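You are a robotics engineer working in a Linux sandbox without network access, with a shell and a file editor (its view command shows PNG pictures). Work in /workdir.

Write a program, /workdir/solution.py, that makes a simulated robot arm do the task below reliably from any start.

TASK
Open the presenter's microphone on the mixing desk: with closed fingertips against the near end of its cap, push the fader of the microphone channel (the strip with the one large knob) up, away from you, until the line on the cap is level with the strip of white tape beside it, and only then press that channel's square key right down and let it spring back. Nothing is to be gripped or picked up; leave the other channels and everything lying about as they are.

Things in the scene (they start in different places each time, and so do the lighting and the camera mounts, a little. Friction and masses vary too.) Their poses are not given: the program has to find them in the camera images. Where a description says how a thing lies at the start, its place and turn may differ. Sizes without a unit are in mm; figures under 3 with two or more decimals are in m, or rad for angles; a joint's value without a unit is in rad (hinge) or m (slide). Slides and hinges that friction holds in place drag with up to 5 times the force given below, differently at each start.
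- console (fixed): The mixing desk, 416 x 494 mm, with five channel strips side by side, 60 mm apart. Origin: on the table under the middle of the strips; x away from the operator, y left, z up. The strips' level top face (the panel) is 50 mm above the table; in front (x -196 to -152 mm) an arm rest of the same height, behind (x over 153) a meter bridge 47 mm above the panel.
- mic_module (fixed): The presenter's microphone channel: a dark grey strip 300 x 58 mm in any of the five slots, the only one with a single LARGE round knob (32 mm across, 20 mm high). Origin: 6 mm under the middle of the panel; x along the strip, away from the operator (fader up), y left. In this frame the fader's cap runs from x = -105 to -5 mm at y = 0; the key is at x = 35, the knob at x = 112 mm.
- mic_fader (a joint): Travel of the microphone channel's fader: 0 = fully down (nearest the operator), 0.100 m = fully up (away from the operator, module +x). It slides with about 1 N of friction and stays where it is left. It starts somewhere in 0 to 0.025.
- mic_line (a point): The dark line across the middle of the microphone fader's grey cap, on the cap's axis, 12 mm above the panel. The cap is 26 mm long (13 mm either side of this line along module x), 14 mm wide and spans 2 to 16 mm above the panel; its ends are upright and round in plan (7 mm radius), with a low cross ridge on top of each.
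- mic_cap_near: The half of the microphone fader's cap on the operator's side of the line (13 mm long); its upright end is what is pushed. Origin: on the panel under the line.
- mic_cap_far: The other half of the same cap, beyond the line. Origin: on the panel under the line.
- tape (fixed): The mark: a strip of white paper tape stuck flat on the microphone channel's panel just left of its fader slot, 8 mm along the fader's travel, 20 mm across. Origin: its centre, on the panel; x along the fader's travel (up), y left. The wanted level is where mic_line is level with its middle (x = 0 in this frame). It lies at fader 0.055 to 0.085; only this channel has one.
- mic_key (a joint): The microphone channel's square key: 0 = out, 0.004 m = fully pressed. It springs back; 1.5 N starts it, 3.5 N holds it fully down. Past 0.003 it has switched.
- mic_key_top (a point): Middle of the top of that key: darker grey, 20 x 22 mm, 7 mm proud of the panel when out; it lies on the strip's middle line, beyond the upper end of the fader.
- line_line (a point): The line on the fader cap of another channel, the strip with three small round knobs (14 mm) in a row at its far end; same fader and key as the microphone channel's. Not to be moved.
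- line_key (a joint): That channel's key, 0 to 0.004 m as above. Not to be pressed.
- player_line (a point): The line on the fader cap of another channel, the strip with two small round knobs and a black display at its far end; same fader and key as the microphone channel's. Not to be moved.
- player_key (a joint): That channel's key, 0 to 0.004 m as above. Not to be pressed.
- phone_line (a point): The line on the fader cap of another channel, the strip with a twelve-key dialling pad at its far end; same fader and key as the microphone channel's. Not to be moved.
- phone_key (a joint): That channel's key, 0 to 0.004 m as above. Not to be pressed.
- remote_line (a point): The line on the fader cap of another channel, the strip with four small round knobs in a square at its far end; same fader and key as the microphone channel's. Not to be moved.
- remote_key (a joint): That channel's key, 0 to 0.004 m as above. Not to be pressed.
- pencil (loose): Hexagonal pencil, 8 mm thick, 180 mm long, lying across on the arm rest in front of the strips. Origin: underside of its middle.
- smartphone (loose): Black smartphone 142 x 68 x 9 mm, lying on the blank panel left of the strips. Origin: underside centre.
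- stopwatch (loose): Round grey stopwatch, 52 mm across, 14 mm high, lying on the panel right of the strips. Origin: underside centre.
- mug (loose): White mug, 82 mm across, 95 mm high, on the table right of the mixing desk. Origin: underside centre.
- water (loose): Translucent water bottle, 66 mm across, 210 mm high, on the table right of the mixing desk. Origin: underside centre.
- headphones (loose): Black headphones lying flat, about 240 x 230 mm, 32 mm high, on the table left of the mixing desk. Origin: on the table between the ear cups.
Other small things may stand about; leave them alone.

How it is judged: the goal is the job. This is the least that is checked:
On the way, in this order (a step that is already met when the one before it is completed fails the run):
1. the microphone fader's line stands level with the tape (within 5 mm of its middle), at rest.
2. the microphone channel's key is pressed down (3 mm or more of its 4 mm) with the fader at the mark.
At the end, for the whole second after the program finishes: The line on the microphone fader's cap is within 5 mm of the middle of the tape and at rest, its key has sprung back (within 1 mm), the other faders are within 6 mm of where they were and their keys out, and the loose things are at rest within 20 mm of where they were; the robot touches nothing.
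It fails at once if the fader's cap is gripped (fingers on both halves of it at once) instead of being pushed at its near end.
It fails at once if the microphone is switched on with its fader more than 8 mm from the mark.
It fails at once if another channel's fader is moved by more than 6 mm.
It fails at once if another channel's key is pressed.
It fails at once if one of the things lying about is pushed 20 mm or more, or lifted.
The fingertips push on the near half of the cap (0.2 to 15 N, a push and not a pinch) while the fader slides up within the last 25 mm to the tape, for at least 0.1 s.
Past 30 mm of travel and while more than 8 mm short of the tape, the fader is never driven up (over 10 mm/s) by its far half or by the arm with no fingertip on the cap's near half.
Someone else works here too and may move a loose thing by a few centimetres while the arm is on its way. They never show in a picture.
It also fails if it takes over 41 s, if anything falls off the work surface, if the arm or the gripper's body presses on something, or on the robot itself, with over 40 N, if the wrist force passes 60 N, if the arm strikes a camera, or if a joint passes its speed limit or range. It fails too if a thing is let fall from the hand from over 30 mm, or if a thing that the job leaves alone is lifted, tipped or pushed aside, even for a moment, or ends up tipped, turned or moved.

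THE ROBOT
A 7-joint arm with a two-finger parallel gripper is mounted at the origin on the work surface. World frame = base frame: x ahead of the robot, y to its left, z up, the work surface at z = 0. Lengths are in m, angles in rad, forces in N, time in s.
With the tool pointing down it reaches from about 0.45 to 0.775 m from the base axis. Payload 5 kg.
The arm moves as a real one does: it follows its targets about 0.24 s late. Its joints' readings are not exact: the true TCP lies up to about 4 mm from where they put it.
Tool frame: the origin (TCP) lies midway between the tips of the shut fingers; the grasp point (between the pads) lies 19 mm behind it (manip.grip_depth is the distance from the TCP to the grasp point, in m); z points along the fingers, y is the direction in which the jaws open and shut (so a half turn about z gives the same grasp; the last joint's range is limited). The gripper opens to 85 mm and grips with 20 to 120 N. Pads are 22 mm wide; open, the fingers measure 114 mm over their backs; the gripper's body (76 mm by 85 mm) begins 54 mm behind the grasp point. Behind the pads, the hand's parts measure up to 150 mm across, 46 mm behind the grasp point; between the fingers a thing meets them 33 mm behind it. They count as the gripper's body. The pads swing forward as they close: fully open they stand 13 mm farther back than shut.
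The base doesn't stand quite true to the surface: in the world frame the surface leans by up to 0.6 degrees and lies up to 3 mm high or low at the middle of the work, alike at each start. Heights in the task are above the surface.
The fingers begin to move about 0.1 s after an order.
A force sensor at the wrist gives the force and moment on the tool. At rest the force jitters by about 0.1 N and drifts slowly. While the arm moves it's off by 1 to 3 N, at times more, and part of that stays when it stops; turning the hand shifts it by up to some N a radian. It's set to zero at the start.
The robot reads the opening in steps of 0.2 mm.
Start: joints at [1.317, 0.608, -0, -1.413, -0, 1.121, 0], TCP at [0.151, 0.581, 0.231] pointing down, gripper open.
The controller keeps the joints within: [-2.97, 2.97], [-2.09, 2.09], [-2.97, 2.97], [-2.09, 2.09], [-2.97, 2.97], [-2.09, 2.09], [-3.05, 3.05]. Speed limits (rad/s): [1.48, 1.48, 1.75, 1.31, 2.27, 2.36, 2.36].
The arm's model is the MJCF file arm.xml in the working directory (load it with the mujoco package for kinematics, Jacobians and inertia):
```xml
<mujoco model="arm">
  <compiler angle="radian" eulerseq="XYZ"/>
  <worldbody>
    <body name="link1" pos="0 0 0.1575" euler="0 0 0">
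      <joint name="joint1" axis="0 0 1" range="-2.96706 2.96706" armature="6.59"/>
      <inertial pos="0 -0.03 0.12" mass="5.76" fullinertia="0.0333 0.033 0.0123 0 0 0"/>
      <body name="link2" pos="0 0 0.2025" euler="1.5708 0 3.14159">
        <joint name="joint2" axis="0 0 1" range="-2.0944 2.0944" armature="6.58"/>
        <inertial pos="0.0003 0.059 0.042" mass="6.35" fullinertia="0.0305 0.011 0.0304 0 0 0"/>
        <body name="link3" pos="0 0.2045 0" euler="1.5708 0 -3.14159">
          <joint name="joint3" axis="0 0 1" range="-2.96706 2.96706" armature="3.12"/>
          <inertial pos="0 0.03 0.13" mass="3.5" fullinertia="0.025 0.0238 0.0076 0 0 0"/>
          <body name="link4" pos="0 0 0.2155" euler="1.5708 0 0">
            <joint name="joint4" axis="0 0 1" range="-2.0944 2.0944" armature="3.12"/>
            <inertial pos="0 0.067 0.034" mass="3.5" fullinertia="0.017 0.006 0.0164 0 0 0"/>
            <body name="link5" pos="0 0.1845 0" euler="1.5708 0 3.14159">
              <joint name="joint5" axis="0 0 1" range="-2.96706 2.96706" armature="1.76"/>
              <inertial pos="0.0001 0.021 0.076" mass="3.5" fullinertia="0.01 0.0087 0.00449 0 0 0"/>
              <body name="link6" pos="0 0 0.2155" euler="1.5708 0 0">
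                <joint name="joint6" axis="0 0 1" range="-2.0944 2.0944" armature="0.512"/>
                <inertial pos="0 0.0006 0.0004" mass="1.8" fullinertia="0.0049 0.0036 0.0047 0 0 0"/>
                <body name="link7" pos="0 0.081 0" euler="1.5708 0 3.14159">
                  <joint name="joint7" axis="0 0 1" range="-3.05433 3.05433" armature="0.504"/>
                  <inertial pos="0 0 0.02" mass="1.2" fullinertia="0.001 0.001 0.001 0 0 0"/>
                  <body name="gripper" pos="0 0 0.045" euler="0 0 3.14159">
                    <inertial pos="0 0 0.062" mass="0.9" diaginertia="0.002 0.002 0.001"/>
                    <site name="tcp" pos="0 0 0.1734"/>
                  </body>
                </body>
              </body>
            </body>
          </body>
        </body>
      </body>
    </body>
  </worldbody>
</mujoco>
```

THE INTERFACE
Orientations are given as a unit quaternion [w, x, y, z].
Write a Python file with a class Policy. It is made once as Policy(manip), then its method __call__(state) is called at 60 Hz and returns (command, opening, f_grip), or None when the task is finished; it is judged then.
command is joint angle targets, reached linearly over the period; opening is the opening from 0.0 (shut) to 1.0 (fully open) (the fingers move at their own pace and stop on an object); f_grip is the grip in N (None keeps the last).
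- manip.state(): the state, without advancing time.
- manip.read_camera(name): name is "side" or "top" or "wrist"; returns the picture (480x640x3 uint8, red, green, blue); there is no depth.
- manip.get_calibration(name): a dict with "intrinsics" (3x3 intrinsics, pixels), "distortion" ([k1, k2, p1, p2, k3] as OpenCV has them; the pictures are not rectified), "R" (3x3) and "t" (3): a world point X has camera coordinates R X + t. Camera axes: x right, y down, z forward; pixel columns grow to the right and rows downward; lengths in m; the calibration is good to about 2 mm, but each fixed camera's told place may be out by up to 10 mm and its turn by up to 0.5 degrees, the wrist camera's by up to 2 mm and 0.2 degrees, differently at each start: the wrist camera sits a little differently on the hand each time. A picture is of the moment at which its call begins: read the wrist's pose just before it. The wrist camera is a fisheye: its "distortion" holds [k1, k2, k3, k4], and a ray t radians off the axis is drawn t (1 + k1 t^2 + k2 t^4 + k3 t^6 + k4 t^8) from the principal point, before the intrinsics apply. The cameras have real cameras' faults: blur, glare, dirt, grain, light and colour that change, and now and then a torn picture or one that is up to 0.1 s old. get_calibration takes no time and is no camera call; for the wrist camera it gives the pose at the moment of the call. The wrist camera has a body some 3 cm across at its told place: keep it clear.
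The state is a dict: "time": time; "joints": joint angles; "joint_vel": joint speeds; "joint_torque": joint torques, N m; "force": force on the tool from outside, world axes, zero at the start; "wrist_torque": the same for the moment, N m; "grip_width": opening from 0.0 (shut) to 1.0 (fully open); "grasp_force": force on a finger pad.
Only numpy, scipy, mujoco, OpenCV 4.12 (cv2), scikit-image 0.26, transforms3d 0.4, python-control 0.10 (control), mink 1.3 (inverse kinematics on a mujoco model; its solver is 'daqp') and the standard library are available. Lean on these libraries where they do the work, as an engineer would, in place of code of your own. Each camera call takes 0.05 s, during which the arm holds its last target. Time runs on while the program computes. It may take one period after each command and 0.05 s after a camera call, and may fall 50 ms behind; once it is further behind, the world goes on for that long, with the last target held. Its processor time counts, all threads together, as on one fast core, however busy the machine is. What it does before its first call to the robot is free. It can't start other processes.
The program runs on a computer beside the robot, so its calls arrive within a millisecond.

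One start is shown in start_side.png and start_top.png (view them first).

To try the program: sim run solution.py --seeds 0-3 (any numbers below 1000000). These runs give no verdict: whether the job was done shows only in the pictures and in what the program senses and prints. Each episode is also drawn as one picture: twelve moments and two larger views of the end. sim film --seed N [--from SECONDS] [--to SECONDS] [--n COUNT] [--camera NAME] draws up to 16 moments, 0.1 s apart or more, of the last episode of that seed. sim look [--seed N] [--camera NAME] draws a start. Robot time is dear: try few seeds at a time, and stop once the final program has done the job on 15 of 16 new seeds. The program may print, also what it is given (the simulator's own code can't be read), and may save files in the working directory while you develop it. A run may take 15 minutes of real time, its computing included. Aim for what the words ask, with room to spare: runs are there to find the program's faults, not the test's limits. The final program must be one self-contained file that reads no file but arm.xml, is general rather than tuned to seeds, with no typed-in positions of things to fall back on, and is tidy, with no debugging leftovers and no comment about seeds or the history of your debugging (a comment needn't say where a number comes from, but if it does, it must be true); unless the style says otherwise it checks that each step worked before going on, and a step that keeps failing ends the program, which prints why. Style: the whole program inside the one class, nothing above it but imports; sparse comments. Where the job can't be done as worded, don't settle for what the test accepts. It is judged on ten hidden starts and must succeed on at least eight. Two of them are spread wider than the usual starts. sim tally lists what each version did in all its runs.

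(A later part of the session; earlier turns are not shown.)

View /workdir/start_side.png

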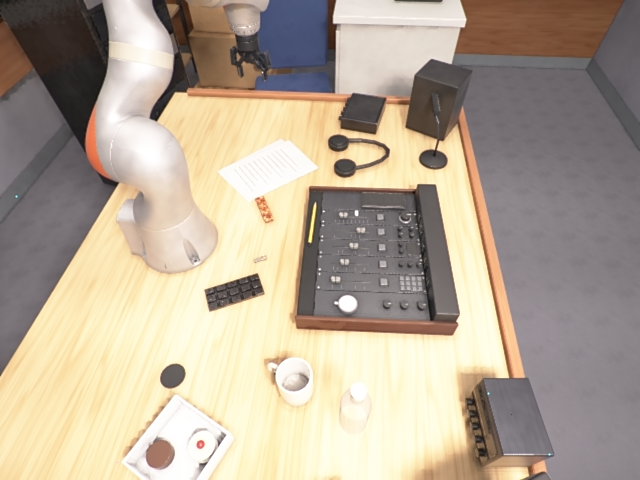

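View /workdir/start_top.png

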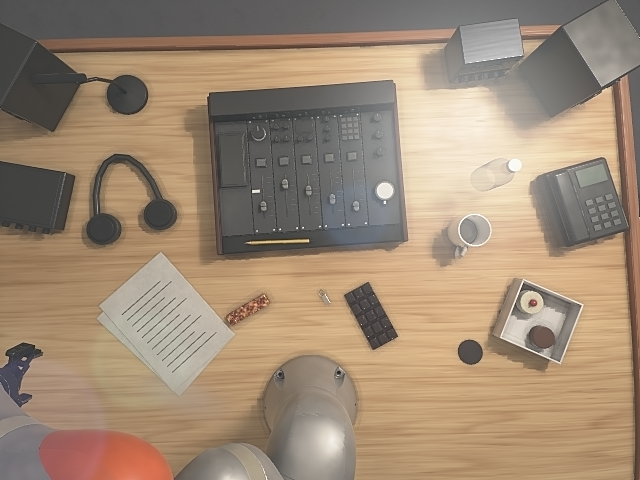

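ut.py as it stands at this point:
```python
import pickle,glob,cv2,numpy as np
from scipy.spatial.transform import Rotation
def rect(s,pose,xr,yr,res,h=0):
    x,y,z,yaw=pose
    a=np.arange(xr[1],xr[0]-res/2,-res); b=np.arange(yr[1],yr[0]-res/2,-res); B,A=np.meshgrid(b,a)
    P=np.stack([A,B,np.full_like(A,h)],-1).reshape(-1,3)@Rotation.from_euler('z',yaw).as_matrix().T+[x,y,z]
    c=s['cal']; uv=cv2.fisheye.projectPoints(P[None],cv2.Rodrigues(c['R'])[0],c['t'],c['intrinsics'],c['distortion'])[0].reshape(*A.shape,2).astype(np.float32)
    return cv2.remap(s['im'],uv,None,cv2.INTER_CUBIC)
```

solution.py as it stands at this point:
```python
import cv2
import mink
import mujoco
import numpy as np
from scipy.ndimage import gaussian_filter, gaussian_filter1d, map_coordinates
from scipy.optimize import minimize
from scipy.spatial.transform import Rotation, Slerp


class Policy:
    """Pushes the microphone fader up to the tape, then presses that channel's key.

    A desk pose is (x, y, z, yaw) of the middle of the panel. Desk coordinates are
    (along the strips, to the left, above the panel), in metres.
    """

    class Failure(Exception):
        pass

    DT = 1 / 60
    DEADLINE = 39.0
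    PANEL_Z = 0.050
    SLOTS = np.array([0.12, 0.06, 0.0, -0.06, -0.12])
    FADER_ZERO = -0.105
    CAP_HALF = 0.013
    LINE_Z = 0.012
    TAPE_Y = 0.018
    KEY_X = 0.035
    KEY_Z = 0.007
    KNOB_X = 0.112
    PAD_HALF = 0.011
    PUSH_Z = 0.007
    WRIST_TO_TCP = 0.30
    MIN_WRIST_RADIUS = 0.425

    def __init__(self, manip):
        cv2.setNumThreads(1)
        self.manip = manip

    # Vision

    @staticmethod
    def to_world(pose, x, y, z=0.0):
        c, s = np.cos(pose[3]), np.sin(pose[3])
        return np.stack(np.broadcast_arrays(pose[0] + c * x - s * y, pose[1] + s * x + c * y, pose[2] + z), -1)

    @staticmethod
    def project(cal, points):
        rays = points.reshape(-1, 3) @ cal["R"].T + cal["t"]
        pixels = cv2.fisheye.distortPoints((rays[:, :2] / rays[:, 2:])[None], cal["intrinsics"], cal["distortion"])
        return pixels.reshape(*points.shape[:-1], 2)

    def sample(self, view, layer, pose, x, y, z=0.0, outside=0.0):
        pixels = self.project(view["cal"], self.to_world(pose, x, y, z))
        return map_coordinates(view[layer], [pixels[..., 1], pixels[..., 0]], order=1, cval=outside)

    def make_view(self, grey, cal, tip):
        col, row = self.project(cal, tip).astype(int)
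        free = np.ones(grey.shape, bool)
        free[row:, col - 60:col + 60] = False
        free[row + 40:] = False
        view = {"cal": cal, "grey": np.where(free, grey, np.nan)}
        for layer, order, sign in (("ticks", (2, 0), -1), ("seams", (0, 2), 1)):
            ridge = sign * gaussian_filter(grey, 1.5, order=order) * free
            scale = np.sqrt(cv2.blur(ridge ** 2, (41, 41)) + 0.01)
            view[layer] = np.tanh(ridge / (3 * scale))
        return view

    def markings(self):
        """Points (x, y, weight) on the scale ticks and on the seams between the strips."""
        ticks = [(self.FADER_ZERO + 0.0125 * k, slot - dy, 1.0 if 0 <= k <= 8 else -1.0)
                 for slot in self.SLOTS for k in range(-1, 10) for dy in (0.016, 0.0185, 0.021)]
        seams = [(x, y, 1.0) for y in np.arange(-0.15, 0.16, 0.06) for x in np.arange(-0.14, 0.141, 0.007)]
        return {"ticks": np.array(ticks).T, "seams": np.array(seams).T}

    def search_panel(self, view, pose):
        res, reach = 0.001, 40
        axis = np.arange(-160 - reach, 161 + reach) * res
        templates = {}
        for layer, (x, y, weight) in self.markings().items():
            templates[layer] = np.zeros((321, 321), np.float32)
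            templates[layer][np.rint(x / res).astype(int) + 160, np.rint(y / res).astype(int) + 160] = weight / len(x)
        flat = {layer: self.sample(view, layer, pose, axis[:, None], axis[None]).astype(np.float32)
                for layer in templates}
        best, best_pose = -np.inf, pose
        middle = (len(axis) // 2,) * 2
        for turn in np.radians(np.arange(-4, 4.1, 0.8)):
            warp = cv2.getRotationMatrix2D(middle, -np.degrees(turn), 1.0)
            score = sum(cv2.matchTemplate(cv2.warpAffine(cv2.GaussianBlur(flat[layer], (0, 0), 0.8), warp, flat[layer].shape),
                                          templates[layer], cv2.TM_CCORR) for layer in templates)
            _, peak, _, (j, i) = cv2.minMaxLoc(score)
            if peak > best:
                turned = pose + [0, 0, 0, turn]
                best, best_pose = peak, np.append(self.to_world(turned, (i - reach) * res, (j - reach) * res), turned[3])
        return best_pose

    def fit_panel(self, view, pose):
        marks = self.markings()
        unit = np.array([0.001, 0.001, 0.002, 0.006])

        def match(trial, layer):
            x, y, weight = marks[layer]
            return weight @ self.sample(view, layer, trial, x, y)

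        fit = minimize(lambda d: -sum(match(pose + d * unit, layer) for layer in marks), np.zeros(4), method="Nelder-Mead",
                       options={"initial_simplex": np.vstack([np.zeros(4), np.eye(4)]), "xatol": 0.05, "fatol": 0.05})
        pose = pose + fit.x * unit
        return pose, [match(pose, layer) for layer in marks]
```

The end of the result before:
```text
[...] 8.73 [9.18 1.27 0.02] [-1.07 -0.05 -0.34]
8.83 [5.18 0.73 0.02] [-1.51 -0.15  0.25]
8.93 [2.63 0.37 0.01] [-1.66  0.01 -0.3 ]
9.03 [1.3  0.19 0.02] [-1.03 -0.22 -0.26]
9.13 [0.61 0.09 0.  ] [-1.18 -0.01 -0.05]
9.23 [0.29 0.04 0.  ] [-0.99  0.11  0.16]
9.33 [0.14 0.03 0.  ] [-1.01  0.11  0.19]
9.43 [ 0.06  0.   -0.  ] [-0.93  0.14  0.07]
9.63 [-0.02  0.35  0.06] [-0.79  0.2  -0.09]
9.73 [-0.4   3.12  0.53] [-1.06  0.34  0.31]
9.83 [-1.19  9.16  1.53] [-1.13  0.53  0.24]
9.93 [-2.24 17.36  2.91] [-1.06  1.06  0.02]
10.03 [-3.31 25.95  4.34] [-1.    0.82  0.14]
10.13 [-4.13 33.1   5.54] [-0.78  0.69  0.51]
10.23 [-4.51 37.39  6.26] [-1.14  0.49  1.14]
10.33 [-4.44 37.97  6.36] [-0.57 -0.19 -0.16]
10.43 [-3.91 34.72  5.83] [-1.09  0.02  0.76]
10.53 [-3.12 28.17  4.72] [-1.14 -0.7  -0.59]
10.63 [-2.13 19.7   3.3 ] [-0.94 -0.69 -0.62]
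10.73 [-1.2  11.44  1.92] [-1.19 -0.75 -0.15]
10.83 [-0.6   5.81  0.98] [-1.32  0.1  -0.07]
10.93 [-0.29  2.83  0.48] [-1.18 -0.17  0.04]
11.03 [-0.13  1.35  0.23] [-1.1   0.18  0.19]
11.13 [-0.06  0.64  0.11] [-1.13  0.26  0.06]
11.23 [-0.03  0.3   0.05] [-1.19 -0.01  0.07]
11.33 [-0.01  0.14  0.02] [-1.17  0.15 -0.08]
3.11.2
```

```bash
cd /workdir; cat > solution.py <<'E'
import cv2
import mink
import mujoco
import numpy as np
from scipy.ndimage import gaussian_filter, gaussian_filter1d, map_coordinates
from scipy.optimize import minimize
from scipy.spatial.transform import Rotation, Slerp


class Policy:
    """Pushes the microphone fader up to the tape, then presses that channel's key.

    A desk pose is (x, y, z, yaw) of the middle of the panel. Desk coordinates are
    (along the strips, to the left, above the panel), in metres.
    """

    class Failure(Exception):
        pass

    DT = 1 / 60
    PANEL_Z = 0.050
    SLOTS = np.array([0.12, 0.06, 0.0, -0.06, -0.12])
    FADER_ZERO = -0.105
    CAP_HALF = 0.013
    LINE_Z = 0.012
    TAPE_Y = 0.018
    KEY_X = 0.035
    KEY_Z = 0.007
    KNOB_X = 0.112
    PAD_HALF = 0.011
    PUSH_Z = 0.007
    CLEAR_Z = 0.035
    SHOULDER = np.array([0.0, 0.0, 0.36])
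    WRIST_TO_TCP = 0.2994
    WRIST_REACH = (0.425, 0.79)

    def __init__(self, manip):
        cv2.setNumThreads(1)
        self.manip = manip
        self.model = mujoco.MjModel.from_xml_path("arm.xml")
        self.data = mujoco.MjData(self.model)
        self.config = mink.Configuration(self.model)
        self.tcp_task = mink.FrameTask("tcp", "site", position_cost=1.0, orientation_cost=0.5)
        self.elbow_task = mink.PostureTask(self.model, cost=[0, 0, 0.05, 0, 0, 0, 0])
        self.elbow_task.set_target(np.zeros(7))
        self.limits = [mink.ConfigurationLimit(self.model)]
        self.marks = self.markings()
        self.state = manip.state()
        self.q = np.array(self.state["joints"])
        self.goal, self.goal_rot = self.tcp()
        self.desk = self.slot = self.tape_x = None
        self.steps = self.run()

    def __call__(self, state):
        self.state = state
        try:
            next(self.steps)
        except StopIteration:
            return None
        return self.q.copy(), 0.0, 40.0

    # The job

    def run(self):
        try:
            yield from self.find_channel()
            yield from self.set_fader()
            yield from self.press_key()
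            print("done")
        except self.Failure as reason:
            print(f"stopped: {reason}")
        yield from self.move(self.goal + [0, 0, 0.04], self.goal_rot, 0.1)
        yield from self.settle()

    def find_channel(self):
        rough = self.find_desk()
        yield from self.move(self.goal + [0, 0, 0.06], self.goal_rot, 0.2)
        self.desk = rough
        yield from self.go(-0.04, 0.02, 0.22, speed=0.5)
        view = yield from self.look()
        self.desk, quality = self.fit_panel(view, self.search_panel(view, rough))
        scores = [self.find_tape(view, slot) for slot in self.SLOTS]
        print(quality, np.round(scores, 4).tolist())
        best = np.argmax([s[1] for s in scores])
        self.slot, self.tape_x = self.SLOTS[best], scores[best][0]
        yield from self.go(-0.04, 0.10, 0.22, speed=0.3)
        view = yield from self.look()

    def set_fader(self):
        start = self.FADER_ZERO - self.CAP_HALF - self.PAD_HALF - 0.004
        yield from self.go(start, self.slot, self.CLEAR_Z, speed=0.25)
        view = yield from self.look()
        self.desk, quality = self.fit_panel(view, self.desk)
        print(quality, self.find_tape(view, self.slot), self.find_line(view, self.FADER_ZERO + 0.0125, 0.015))
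        yield from self.go(start, self.slot, self.PUSH_Z, speed=0.04)
        yield from self.settle()
        x = self.tape_x - self.CAP_HALF - self.PAD_HALF - 0.006
        for _ in range(2):
            yield from self.go(x, self.slot, self.PUSH_Z, speed=0.05)
            view = yield from self.look()
            self.desk, quality = self.fit_panel(view, self.desk)
            expected = x + self.CAP_HALF + self.PAD_HALF
            line, strength = self.find_line(view, expected, 0.004)
            print(quality, self.find_tape(view, self.slot), line, strength, line - expected)
            last = x
            x += self.tape_x - line
        yield from self.go(last - 0.005, self.slot, self.PUSH_Z, speed=0.05)
        yield from self.go(last - 0.008, self.slot, self.CLEAR_Z, speed=0.1)
        view = yield from self.look()
        self.desk, quality = self.fit_panel(view, self.desk)
        print(quality, self.find_tape(view, self.slot), self.find_line(view, self.tape_x, 0.01))

    def press_key(self):
        yield from self.go(self.KEY_X, self.slot, self.CLEAR_Z, speed=0.15)
        yield from self.go(self.KEY_X, self.slot, self.KEY_Z + 0.005, speed=0.08)
        yield from self.settle()
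        rest = np.array(self.state["force"])
        for _ in range(240):
            if self.state["force"][2] - rest[2] > 6:
                break
            self.aim(self.goal - [0, 0, 0.004 * self.DT], self.goal_rot)
            yield
        yield from self.settle()
        yield from self.go(self.KEY_X, self.slot, self.KEY_Z + 0.005, speed=0.012)
        yield from self.go(self.KEY_X, self.slot, self.CLEAR_Z, speed=0.1)
        yield from self.go(self.tape_x - 0.04, self.slot, self.CLEAR_Z + 0.03, speed=0.15)
        view = yield from self.look()
        self.desk, quality = self.fit_panel(view, self.desk)
        print(quality, self.find_tape(view, self.slot), self.find_line(view, self.tape_x, 0.01))
        self.manip.read_camera("top")

    # Motion

    def tcp(self):
        self.data.qpos[:] = self.state["joints"]
        mujoco.mj_kinematics(self.model, self.data)
        return self.data.site_xpos[0].copy(), self.data.site_xmat[0].reshape(3, 3).copy()

    def aim(self, pos, rot):
        self.goal, self.goal_rot = pos, rot
        self.config.update(self.q)
        self.tcp_task.set_target(mink.SE3.from_rotation_and_translation(mink.SO3.from_matrix(rot), pos))
        for _ in range(2):
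            step = mink.solve_ik(self.config, [self.tcp_task, self.elbow_task], 1.0, "daqp", 1e-6, limits=self.limits)
            self.config.integrate_inplace(step, 1.0)
        self.q = self.config.q

    def hand_rotation(self, pos):
        """Fingers down with the camera on the far side, leaning only if the arm's reach demands it."""
        for lean in sorted(range(-20, 26), key=abs):
            rot = Rotation.from_euler("ZYX", [self.desk[3], np.radians(lean), np.pi]).as_matrix()
            reach = np.linalg.norm(pos - self.WRIST_TO_TCP * rot[:, 2] - self.SHOULDER)
            if self.WRIST_REACH[0] <= reach <= self.WRIST_REACH[1]:
                return rot
        raise self.Failure("the desk is out of reach")

    def move(self, pos, rot, speed):
        start = self.goal
        ends = Rotation.from_matrix([self.goal_rot, rot])
        turn = Slerp([0, 1], ends)
        span = max(np.linalg.norm(pos - start) / speed, (ends[0].inv() * ends[1]).magnitude() / 0.9)
        count = int(max(1.875 * span, 0.4) / self.DT)
        for u in np.arange(1, count + 1) / count:
            s = min(u ** 3 * (10 - 15 * u + 6 * u * u), 1.0)
            self.aim(start + s * (pos - start), turn(s).as_matrix())
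            yield

    def go(self, x, y, z, speed):
        pos = self.to_world(self.desk, x, y, z)
        yield from self.move(pos, self.hand_rotation(pos), speed)

    def settle(self):
        for _ in range(36):
            yield

    # Vision

    def find_desk(self):
        """Rough desk pose from its dark outline in the top camera."""
        cal = self.manip.get_calibration("top")
        res, half = 0.005, 64
        xs, ys = np.arange(0.1, 1.1, res), np.arange(-0.6, 0.6, res)
        points = self.to_world([0, 0, self.PANEL_Z, 0], xs[:, None], ys[None])
        pixels = cv2.projectPoints(points.reshape(-1, 3), cv2.Rodrigues(cal["R"])[0], cal["t"],
                                   cal["intrinsics"], cal["distortion"])[0].reshape(len(xs), len(ys), 2)
        flat = np.log(20 + cv2.remap(gaussian_filter(self.picture("top"), 1), pixels.astype(np.float32), None,
                                     cv2.INTER_LINEAR, borderMode=cv2.BORDER_REPLICATE))
        offsets = np.arange(-half, half + 1) * res
        found = []
        for yaw in np.radians(np.arange(-30, 31, 1.5)):
            x, y, _ = np.moveaxis(self.to_world([0, 0, 0, -yaw], offsets[:, None], offsets[None]), -1, 0)
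            beyond = np.maximum(np.maximum(-0.196 - x, x - 0.235), abs(y) - 0.247)
            outline = np.where(abs(beyond) < 0.02, np.clip(beyond / res, -1, 1), 0).astype(np.float32)
            for side in (outline > 0, outline < 0):
                outline[side] /= abs(outline[side].sum())
            _, contrast, _, (j, i) = cv2.minMaxLoc(cv2.matchTemplate(flat, outline, cv2.TM_CCORR))
            found.append((contrast, xs[i + half], ys[j + half], self.PANEL_Z, yaw))
        if max(found)[0] < 0.1:
            raise self.Failure("no mixing desk in the top picture")
        return np.array(max(found)[1:])

    def picture(self, camera):
        """The median of three frames, which rejects a torn one."""
        frames = [cv2.cvtColor(self.manip.read_camera(camera), cv2.COLOR_RGB2GRAY) for _ in range(3)]
        return np.median(frames, axis=0).astype(np.float32)

    def look(self):
        yield from self.settle()
        pos, rot = self.tcp()
        cal = self.manip.get_calibration("wrist")
        return self.make_view(self.picture("wrist"), cal, pos + self.PAD_HALF * rot[:, 0])

    def make_view(self, grey, cal, fingertip):
        col, row = self.project(cal, fingertip).astype(int)
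        free = np.ones(grey.shape, bool)
        free[row:, col - 60:col + 60] = False
        free[row + 40:] = False
        view = {"cal": cal, "grey": grey}
        for layer, order, sign in (("ticks", (2, 0), -1), ("seams", (0, 2), 1)):
            ridge = sign * gaussian_filter(grey, 1.5, order=order) * free
            view[layer] = np.tanh(ridge / (3 * np.sqrt(cv2.blur(ridge ** 2, (41, 41)) + 0.01)))
        return view

    @staticmethod
    def to_world(pose, x, y, z=0.0):
        c, s = np.cos(pose[3]), np.sin(pose[3])
        return np.stack(np.broadcast_arrays(pose[0] + c * x - s * y, pose[1] + s * x + c * y, pose[2] + z), -1)

    @staticmethod
    def project(cal, points):
        rays = points.reshape(-1, 3) @ cal["R"].T + cal["t"]
        pixels = cv2.fisheye.distortPoints((rays[:, :2] / rays[:, 2:])[None], cal["intrinsics"], cal["distortion"])
        return pixels.reshape(*points.shape[:-1], 2)

    def sample(self, view, layer, pose, x, y, z=0.0):
        pixels = self.project(view["cal"], self.to_world(pose, x, y, z))
        return map_coordinates(view[layer], [pixels[..., 1], pixels[..., 0]], order=1)

    def markings(self):
        """Points (x, y, weight) on the scale ticks and the seams; there is no tick past a scale's ends."""
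        ticks = [(self.FADER_ZERO + 0.0125 * k, slot - dy, 1.0 if 0 <= k <= 8 else -1.0)
                 for slot in self.SLOTS for k in range(-1, 10) for dy in (0.016, 0.0185, 0.021)]
        seams = [(x, y, 1.0) for y in np.arange(-0.15, 0.16, 0.06) for x in np.arange(-0.14, 0.141, 0.007)]
        return {"ticks": np.array(ticks).T, "seams": np.array(seams).T}

    def search_panel(self, view, pose):
        """Best match of the markings within 40 mm and 4 degrees of a rough pose."""
        res, half, reach = 0.001, 160, 40
        axis = np.arange(-half - reach, half + reach + 1) * res
        pairs = []
        for layer, (x, y, weight) in self.marks.items():
            template = np.zeros((2 * half + 1,) * 2, np.float32)
            template[np.rint(x / res).astype(int) + half, np.rint(y / res).astype(int) + half] = weight / len(x)
            pairs.append((gaussian_filter(self.sample(view, layer, pose, axis[:, None], axis[None]), 0.8), template))
        found = []
        for turn in np.arange(-4, 4.1, 0.8):
            warp = cv2.getRotationMatrix2D((half + reach,) * 2, -turn, 1.0)
            score = sum(cv2.matchTemplate(cv2.warpAffine(flat, warp, flat.shape), template, cv2.TM_CCORR)
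                        for flat, template in pairs)
            _, peak, _, (j, i) = cv2.minMaxLoc(score)
            turned = pose + [0, 0, 0, np.radians(turn)]
            found.append((peak, *self.to_world(turned, (i - reach) * res, (j - reach) * res), turned[3]))
        return np.array(max(found)[1:])

    def fit_panel(self, view, pose):
        """Refines a pose, height included; also gives the match of the weaker kind of marking."""
        unit = np.array([0.001, 0.001, 0.002, 0.006])

        def matches(step):
            return [weight @ self.sample(view, layer, pose + step * unit, x, y)
                    for layer, (x, y, weight) in self.marks.items()]

        fit = minimize(lambda step: -sum(matches(step)), np.zeros(4), method="Nelder-Mead",
                       options={"initial_simplex": np.vstack([np.zeros(4), np.eye(4)]), "xatol": 0.05, "fatol": 0.05})
        return pose + fit.x * unit, min(matches(fit.x))

    def find_tape(self, view, slot):
        """Place and contrast of the best bright 8 mm band left of a strip's fader."""
        res = 0.00025
        x = self.FADER_ZERO + np.arange(0.035, 0.105, res)
        across = slot + self.TAPE_Y + np.linspace(-0.007, 0.007, 15)
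        profile = np.median(self.sample(view, "grey", self.desk, x[:, None], across[None]), axis=1)
        rise = gaussian_filter1d(profile, 3, order=1) * 3 * np.sqrt(2 * np.pi)
        lower, upper = np.maximum(rise[:-32], 0), np.maximum(-rise[32:], 0)
        contrast = np.sqrt(lower * upper)[24:-24]
        return x[np.argmax(contrast) + 40], contrast.max()

    def find_line(self, view, expected, window):
        """Place and depth of the dark line across the microphone fader's cap."""
        res = 0.0002
        x = expected + np.arange(-window - 0.003, window + 0.003, res)
        across = self.slot + np.linspace(-0.005, 0.005, 21)
        profile = np.mean(self.sample(view, "grey", self.desk, x[:, None], across[None], self.LINE_Z), axis=1)
        profile = gaussian_filter1d(profile, 1.5)
        depth = (np.minimum(profile[:-16], profile[16:]) - profile[8:-8])[7:-7]
        return x[np.argmax(depth) + 15], depth.max()
E
cat > mkdbg.py <<'E'
import sys
src=open('solution.py').read().replace('class Policy:','class Base:').replace('Policy.','Base.')
src+='''
import pickle, time as _t
class Rec:
    def __init__(s,m): s.m=m; s.shots=[]
    def __getattr__(s,k): return getattr(s.m,k)
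    def read_camera(s,n):
        c=s.m.get_calibration(n); st=s.m.state(); im=s.m.read_camera(n)
        s.shots.append(dict(name=n,cal=c,im=im,t=st['time'],q=st['joints'])); return im
class Policy(Base):
    def __init__(s,m):
        s.log=[]; s.views=[]; super().__init__(Rec(m))
    def look(s,*a,**k):
        v=yield from super().look(*a,**k)
        s.views.append(dict(grey=v['grey'].astype(np.uint8),cal=v['cal'],tcp=s.tcp(),desk=s.desk,slot=s.slot,t=s.state['time']))
        return v
    def __call__(s,st):
        r=super().__call__(st)
        s.log.append((st['time'],*s.tcp()[0],*s.goal,*st['force'],st['grip_width'],*s.q))
        if r is None:
            s.manip.read_camera('top')
            n='d/r_%d.pkl'%(_t.time()*1000%1e9); print(n,'desk',np.round(s.desk,3),s.slot)
            pickle.dump(dict(shots=s.manip.shots,views=s.views,log=np.array(s.log),desk=s.desk,slot=s.slot,tape=s.tape_x),open(n,'wb'))
        return r
'''
if len(sys.argv)>1: src+=open(sys.argv[1]).read()
open('dbg.py','w').write(src)
E
python mkdbg.py; sim run dbg.py --seeds 0,12,9
```

```text
seed 0: ran (28.92 s, 0.09 s of it while the program computed)
  peaks (forces smoothed over 0.04 s; joint_speed as a share of its limit): {'wrist_N': 22.76, 'joint_speed': 0.67}
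  printed:
    101.42039915261557 [[-0.0445, 0.7728], [-0.0545, 1.6115], [-0.0207, 11.4665], [-0.0142, 0.9112], [-0.0252, 1.8217]]
    75.24584645032883 (np.float64(-0.02049999999999995), np.float64(10.80273574633676)) (np.float64(-0.09930000000000007), np.float32(54.7948))
    41.43184341676533 (np.float64(-0.02099999999999995), np.float64(7.834312920124762)) -0.028549999999999954 53.339653 -0.00180000000000001
    35.73516787867993 (np.float64(-0.02099999999999995), np.float64(11.140869562999004)) -0.020749999999999946 58.78109 -0.00180000000000001
    56.742837867932394 (np.float64(-0.02099999999999995), np.float64(11.256679664868598)) (np.float64(-0.020749999999999914), np.float32(48.333603))
    78.37554595898837 (np.float64(-0.02099999999999995), np.float64(14.386214428165582)) (np.float64(-0.020549999999999916), np.float32(50.542465))
    done
    d/r_213893309.pkl desk [0.654 0.009 0.048 0.131] 0.0
seed 12: ran (28.8 s, 0.08 s of it while the program computed)
  peaks (forces smoothed over 0.04 s; joint_speed as a share of its limit): {'wrist_N': 26.74, 'joint_speed': 0.62}
  printed:
    109.31701465439983 [[-0.024, 78.7623], [-0.0332, 1.2545], [-0.0342, 1.247], [-0.034, 0.6672], [-0.029, 1.1315]]
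    56.62622223049402 (np.float64(-0.02324999999999995), np.float64(70.01924075589766)) (np.float64(-0.08850000000000013), np.float32(68.43404))
    39.19593928102404 (np.float64(-0.02374999999999995), np.float64(87.01104637809179)) -0.03039999999999996 74.982056 -0.00040000000000001146
    36.07793767028488 (np.float64(-0.023999999999999952), np.float64(95.08474755460347)) -0.02379999999999995 76.099686 -0.00020000000000001267
    59.94118235073984 (np.float64(-0.02374999999999995), np.float64(95.21126204335347)) (np.float64(-0.02359999999999992), np.float32(75.97924))
    81.16054077981971 (np.float64(-0.02374999999999995), np.float64(84.6781899183701)) (np.float64(-0.02359999999999992), np.float32(64.22359))
    done
    d/r_213891503.pkl desk [ 0.531 -0.008  0.049 -0.087] 0.12
seed 9: ran (28.29 s, 0.11 s of it while the program computed)
  peaks (forces smoothed over 0.04 s; joint_speed as a share of its limit): {'wrist_N': 26.32, 'joint_speed': 0.67}
  printed:
    98.17337106284685 [[-0.0377, 0.8048], [-0.0407, 67.1409], [-0.0495, 0.7355], [-0.0487, 0.8129], [-0.0512, 1.1358]]
    69.95453342795372 (np.float64(-0.04049999999999997), np.float64(81.62025719461728)) (np.float64(-0.10470000000000003), np.float32(48.668297))
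    62.26289550866932 (np.float64(-0.04049999999999997), np.float64(58.112145094736505)) -0.047149999999999984 35.390022 -0.00040000000000001146
    55.59548297710717 (np.float64(-0.04074999999999997), np.float64(58.815573249142176)) -0.041149999999999964 35.28894 -0.000800000000000009
    78.46200666576624 (np.float64(-0.04074999999999997), np.float64(72.51436347162317)) (np.float64(-0.04114999999999994), np.float32(55.73736))
    107.86334481742233 (np.float64(-0.04049999999999997), np.float64(76.80791882131251)) (np.float64(-0.04094999999999993), np.float32(52.062004))
    done
    d/r_213888997.pkl desk [0.575 0.029 0.049 0.085] 0.06
seed 0 drawn, picture: /workdir/pics/film_9_0.png
seed 9 drawn, picture: /workdir/pics/film_9_9.png
seed 12 drawn, picture: /workdir/pics/film_9_12.png
3 run
```

```bash
cd /workdir; mkdir -p d/b; mv d/r_*.pkl d/b; cat > pl.py <<'E'
from ut import *
import sys, matplotlib; matplotlib.use('Agg'); import matplotlib.pyplot as plt
fs=sorted(glob.glob(sys.argv[1]+'/*.pkl')); fig,ax=plt.subplots(len(fs),3,figsize=(18,3.3*len(fs)),squeeze=False); rows=[]
for a,f in zip(ax,fs):
    d=pickle.load(open(f,'rb')); l=d['log']; D=d['desk']; Rz=Rotation.from_euler('z',D[3]).as_matrix()
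    p=(l[:,1:4]-D[:3])@Rz*1000; g=(l[:,4:7]-D[:3])@Rz*1000; F=l[:,7:10]@Rz
    a[0].plot(l[:,0],F); a[0].grid(); a[0].set_title(f)
    k=(p[:,0]>25)&(p[:,2]<13)
    a[1].plot(l[k,0],p[k,2],l[k,0],g[k,2],l[k,0],F[k,2]/2);a[1].grid()
    a[2].plot(p[k,2],F[k,2],'.-');a[2].grid()
    rows.append(np.hstack([cv2.resize(v['grey'],(400,300)) for v in (d['views'][:1]+d['views'][-5:-1])]))
plt.tight_layout();plt.savefig('d/m.png',dpi=90);cv2.imwrite('d/m2.png',np.vstack(rows))
E
python pl.py d/b
```

View /workdir/d/m.png

View /workdir/d/m2.png

View /workdir/pics/film_9_12.png

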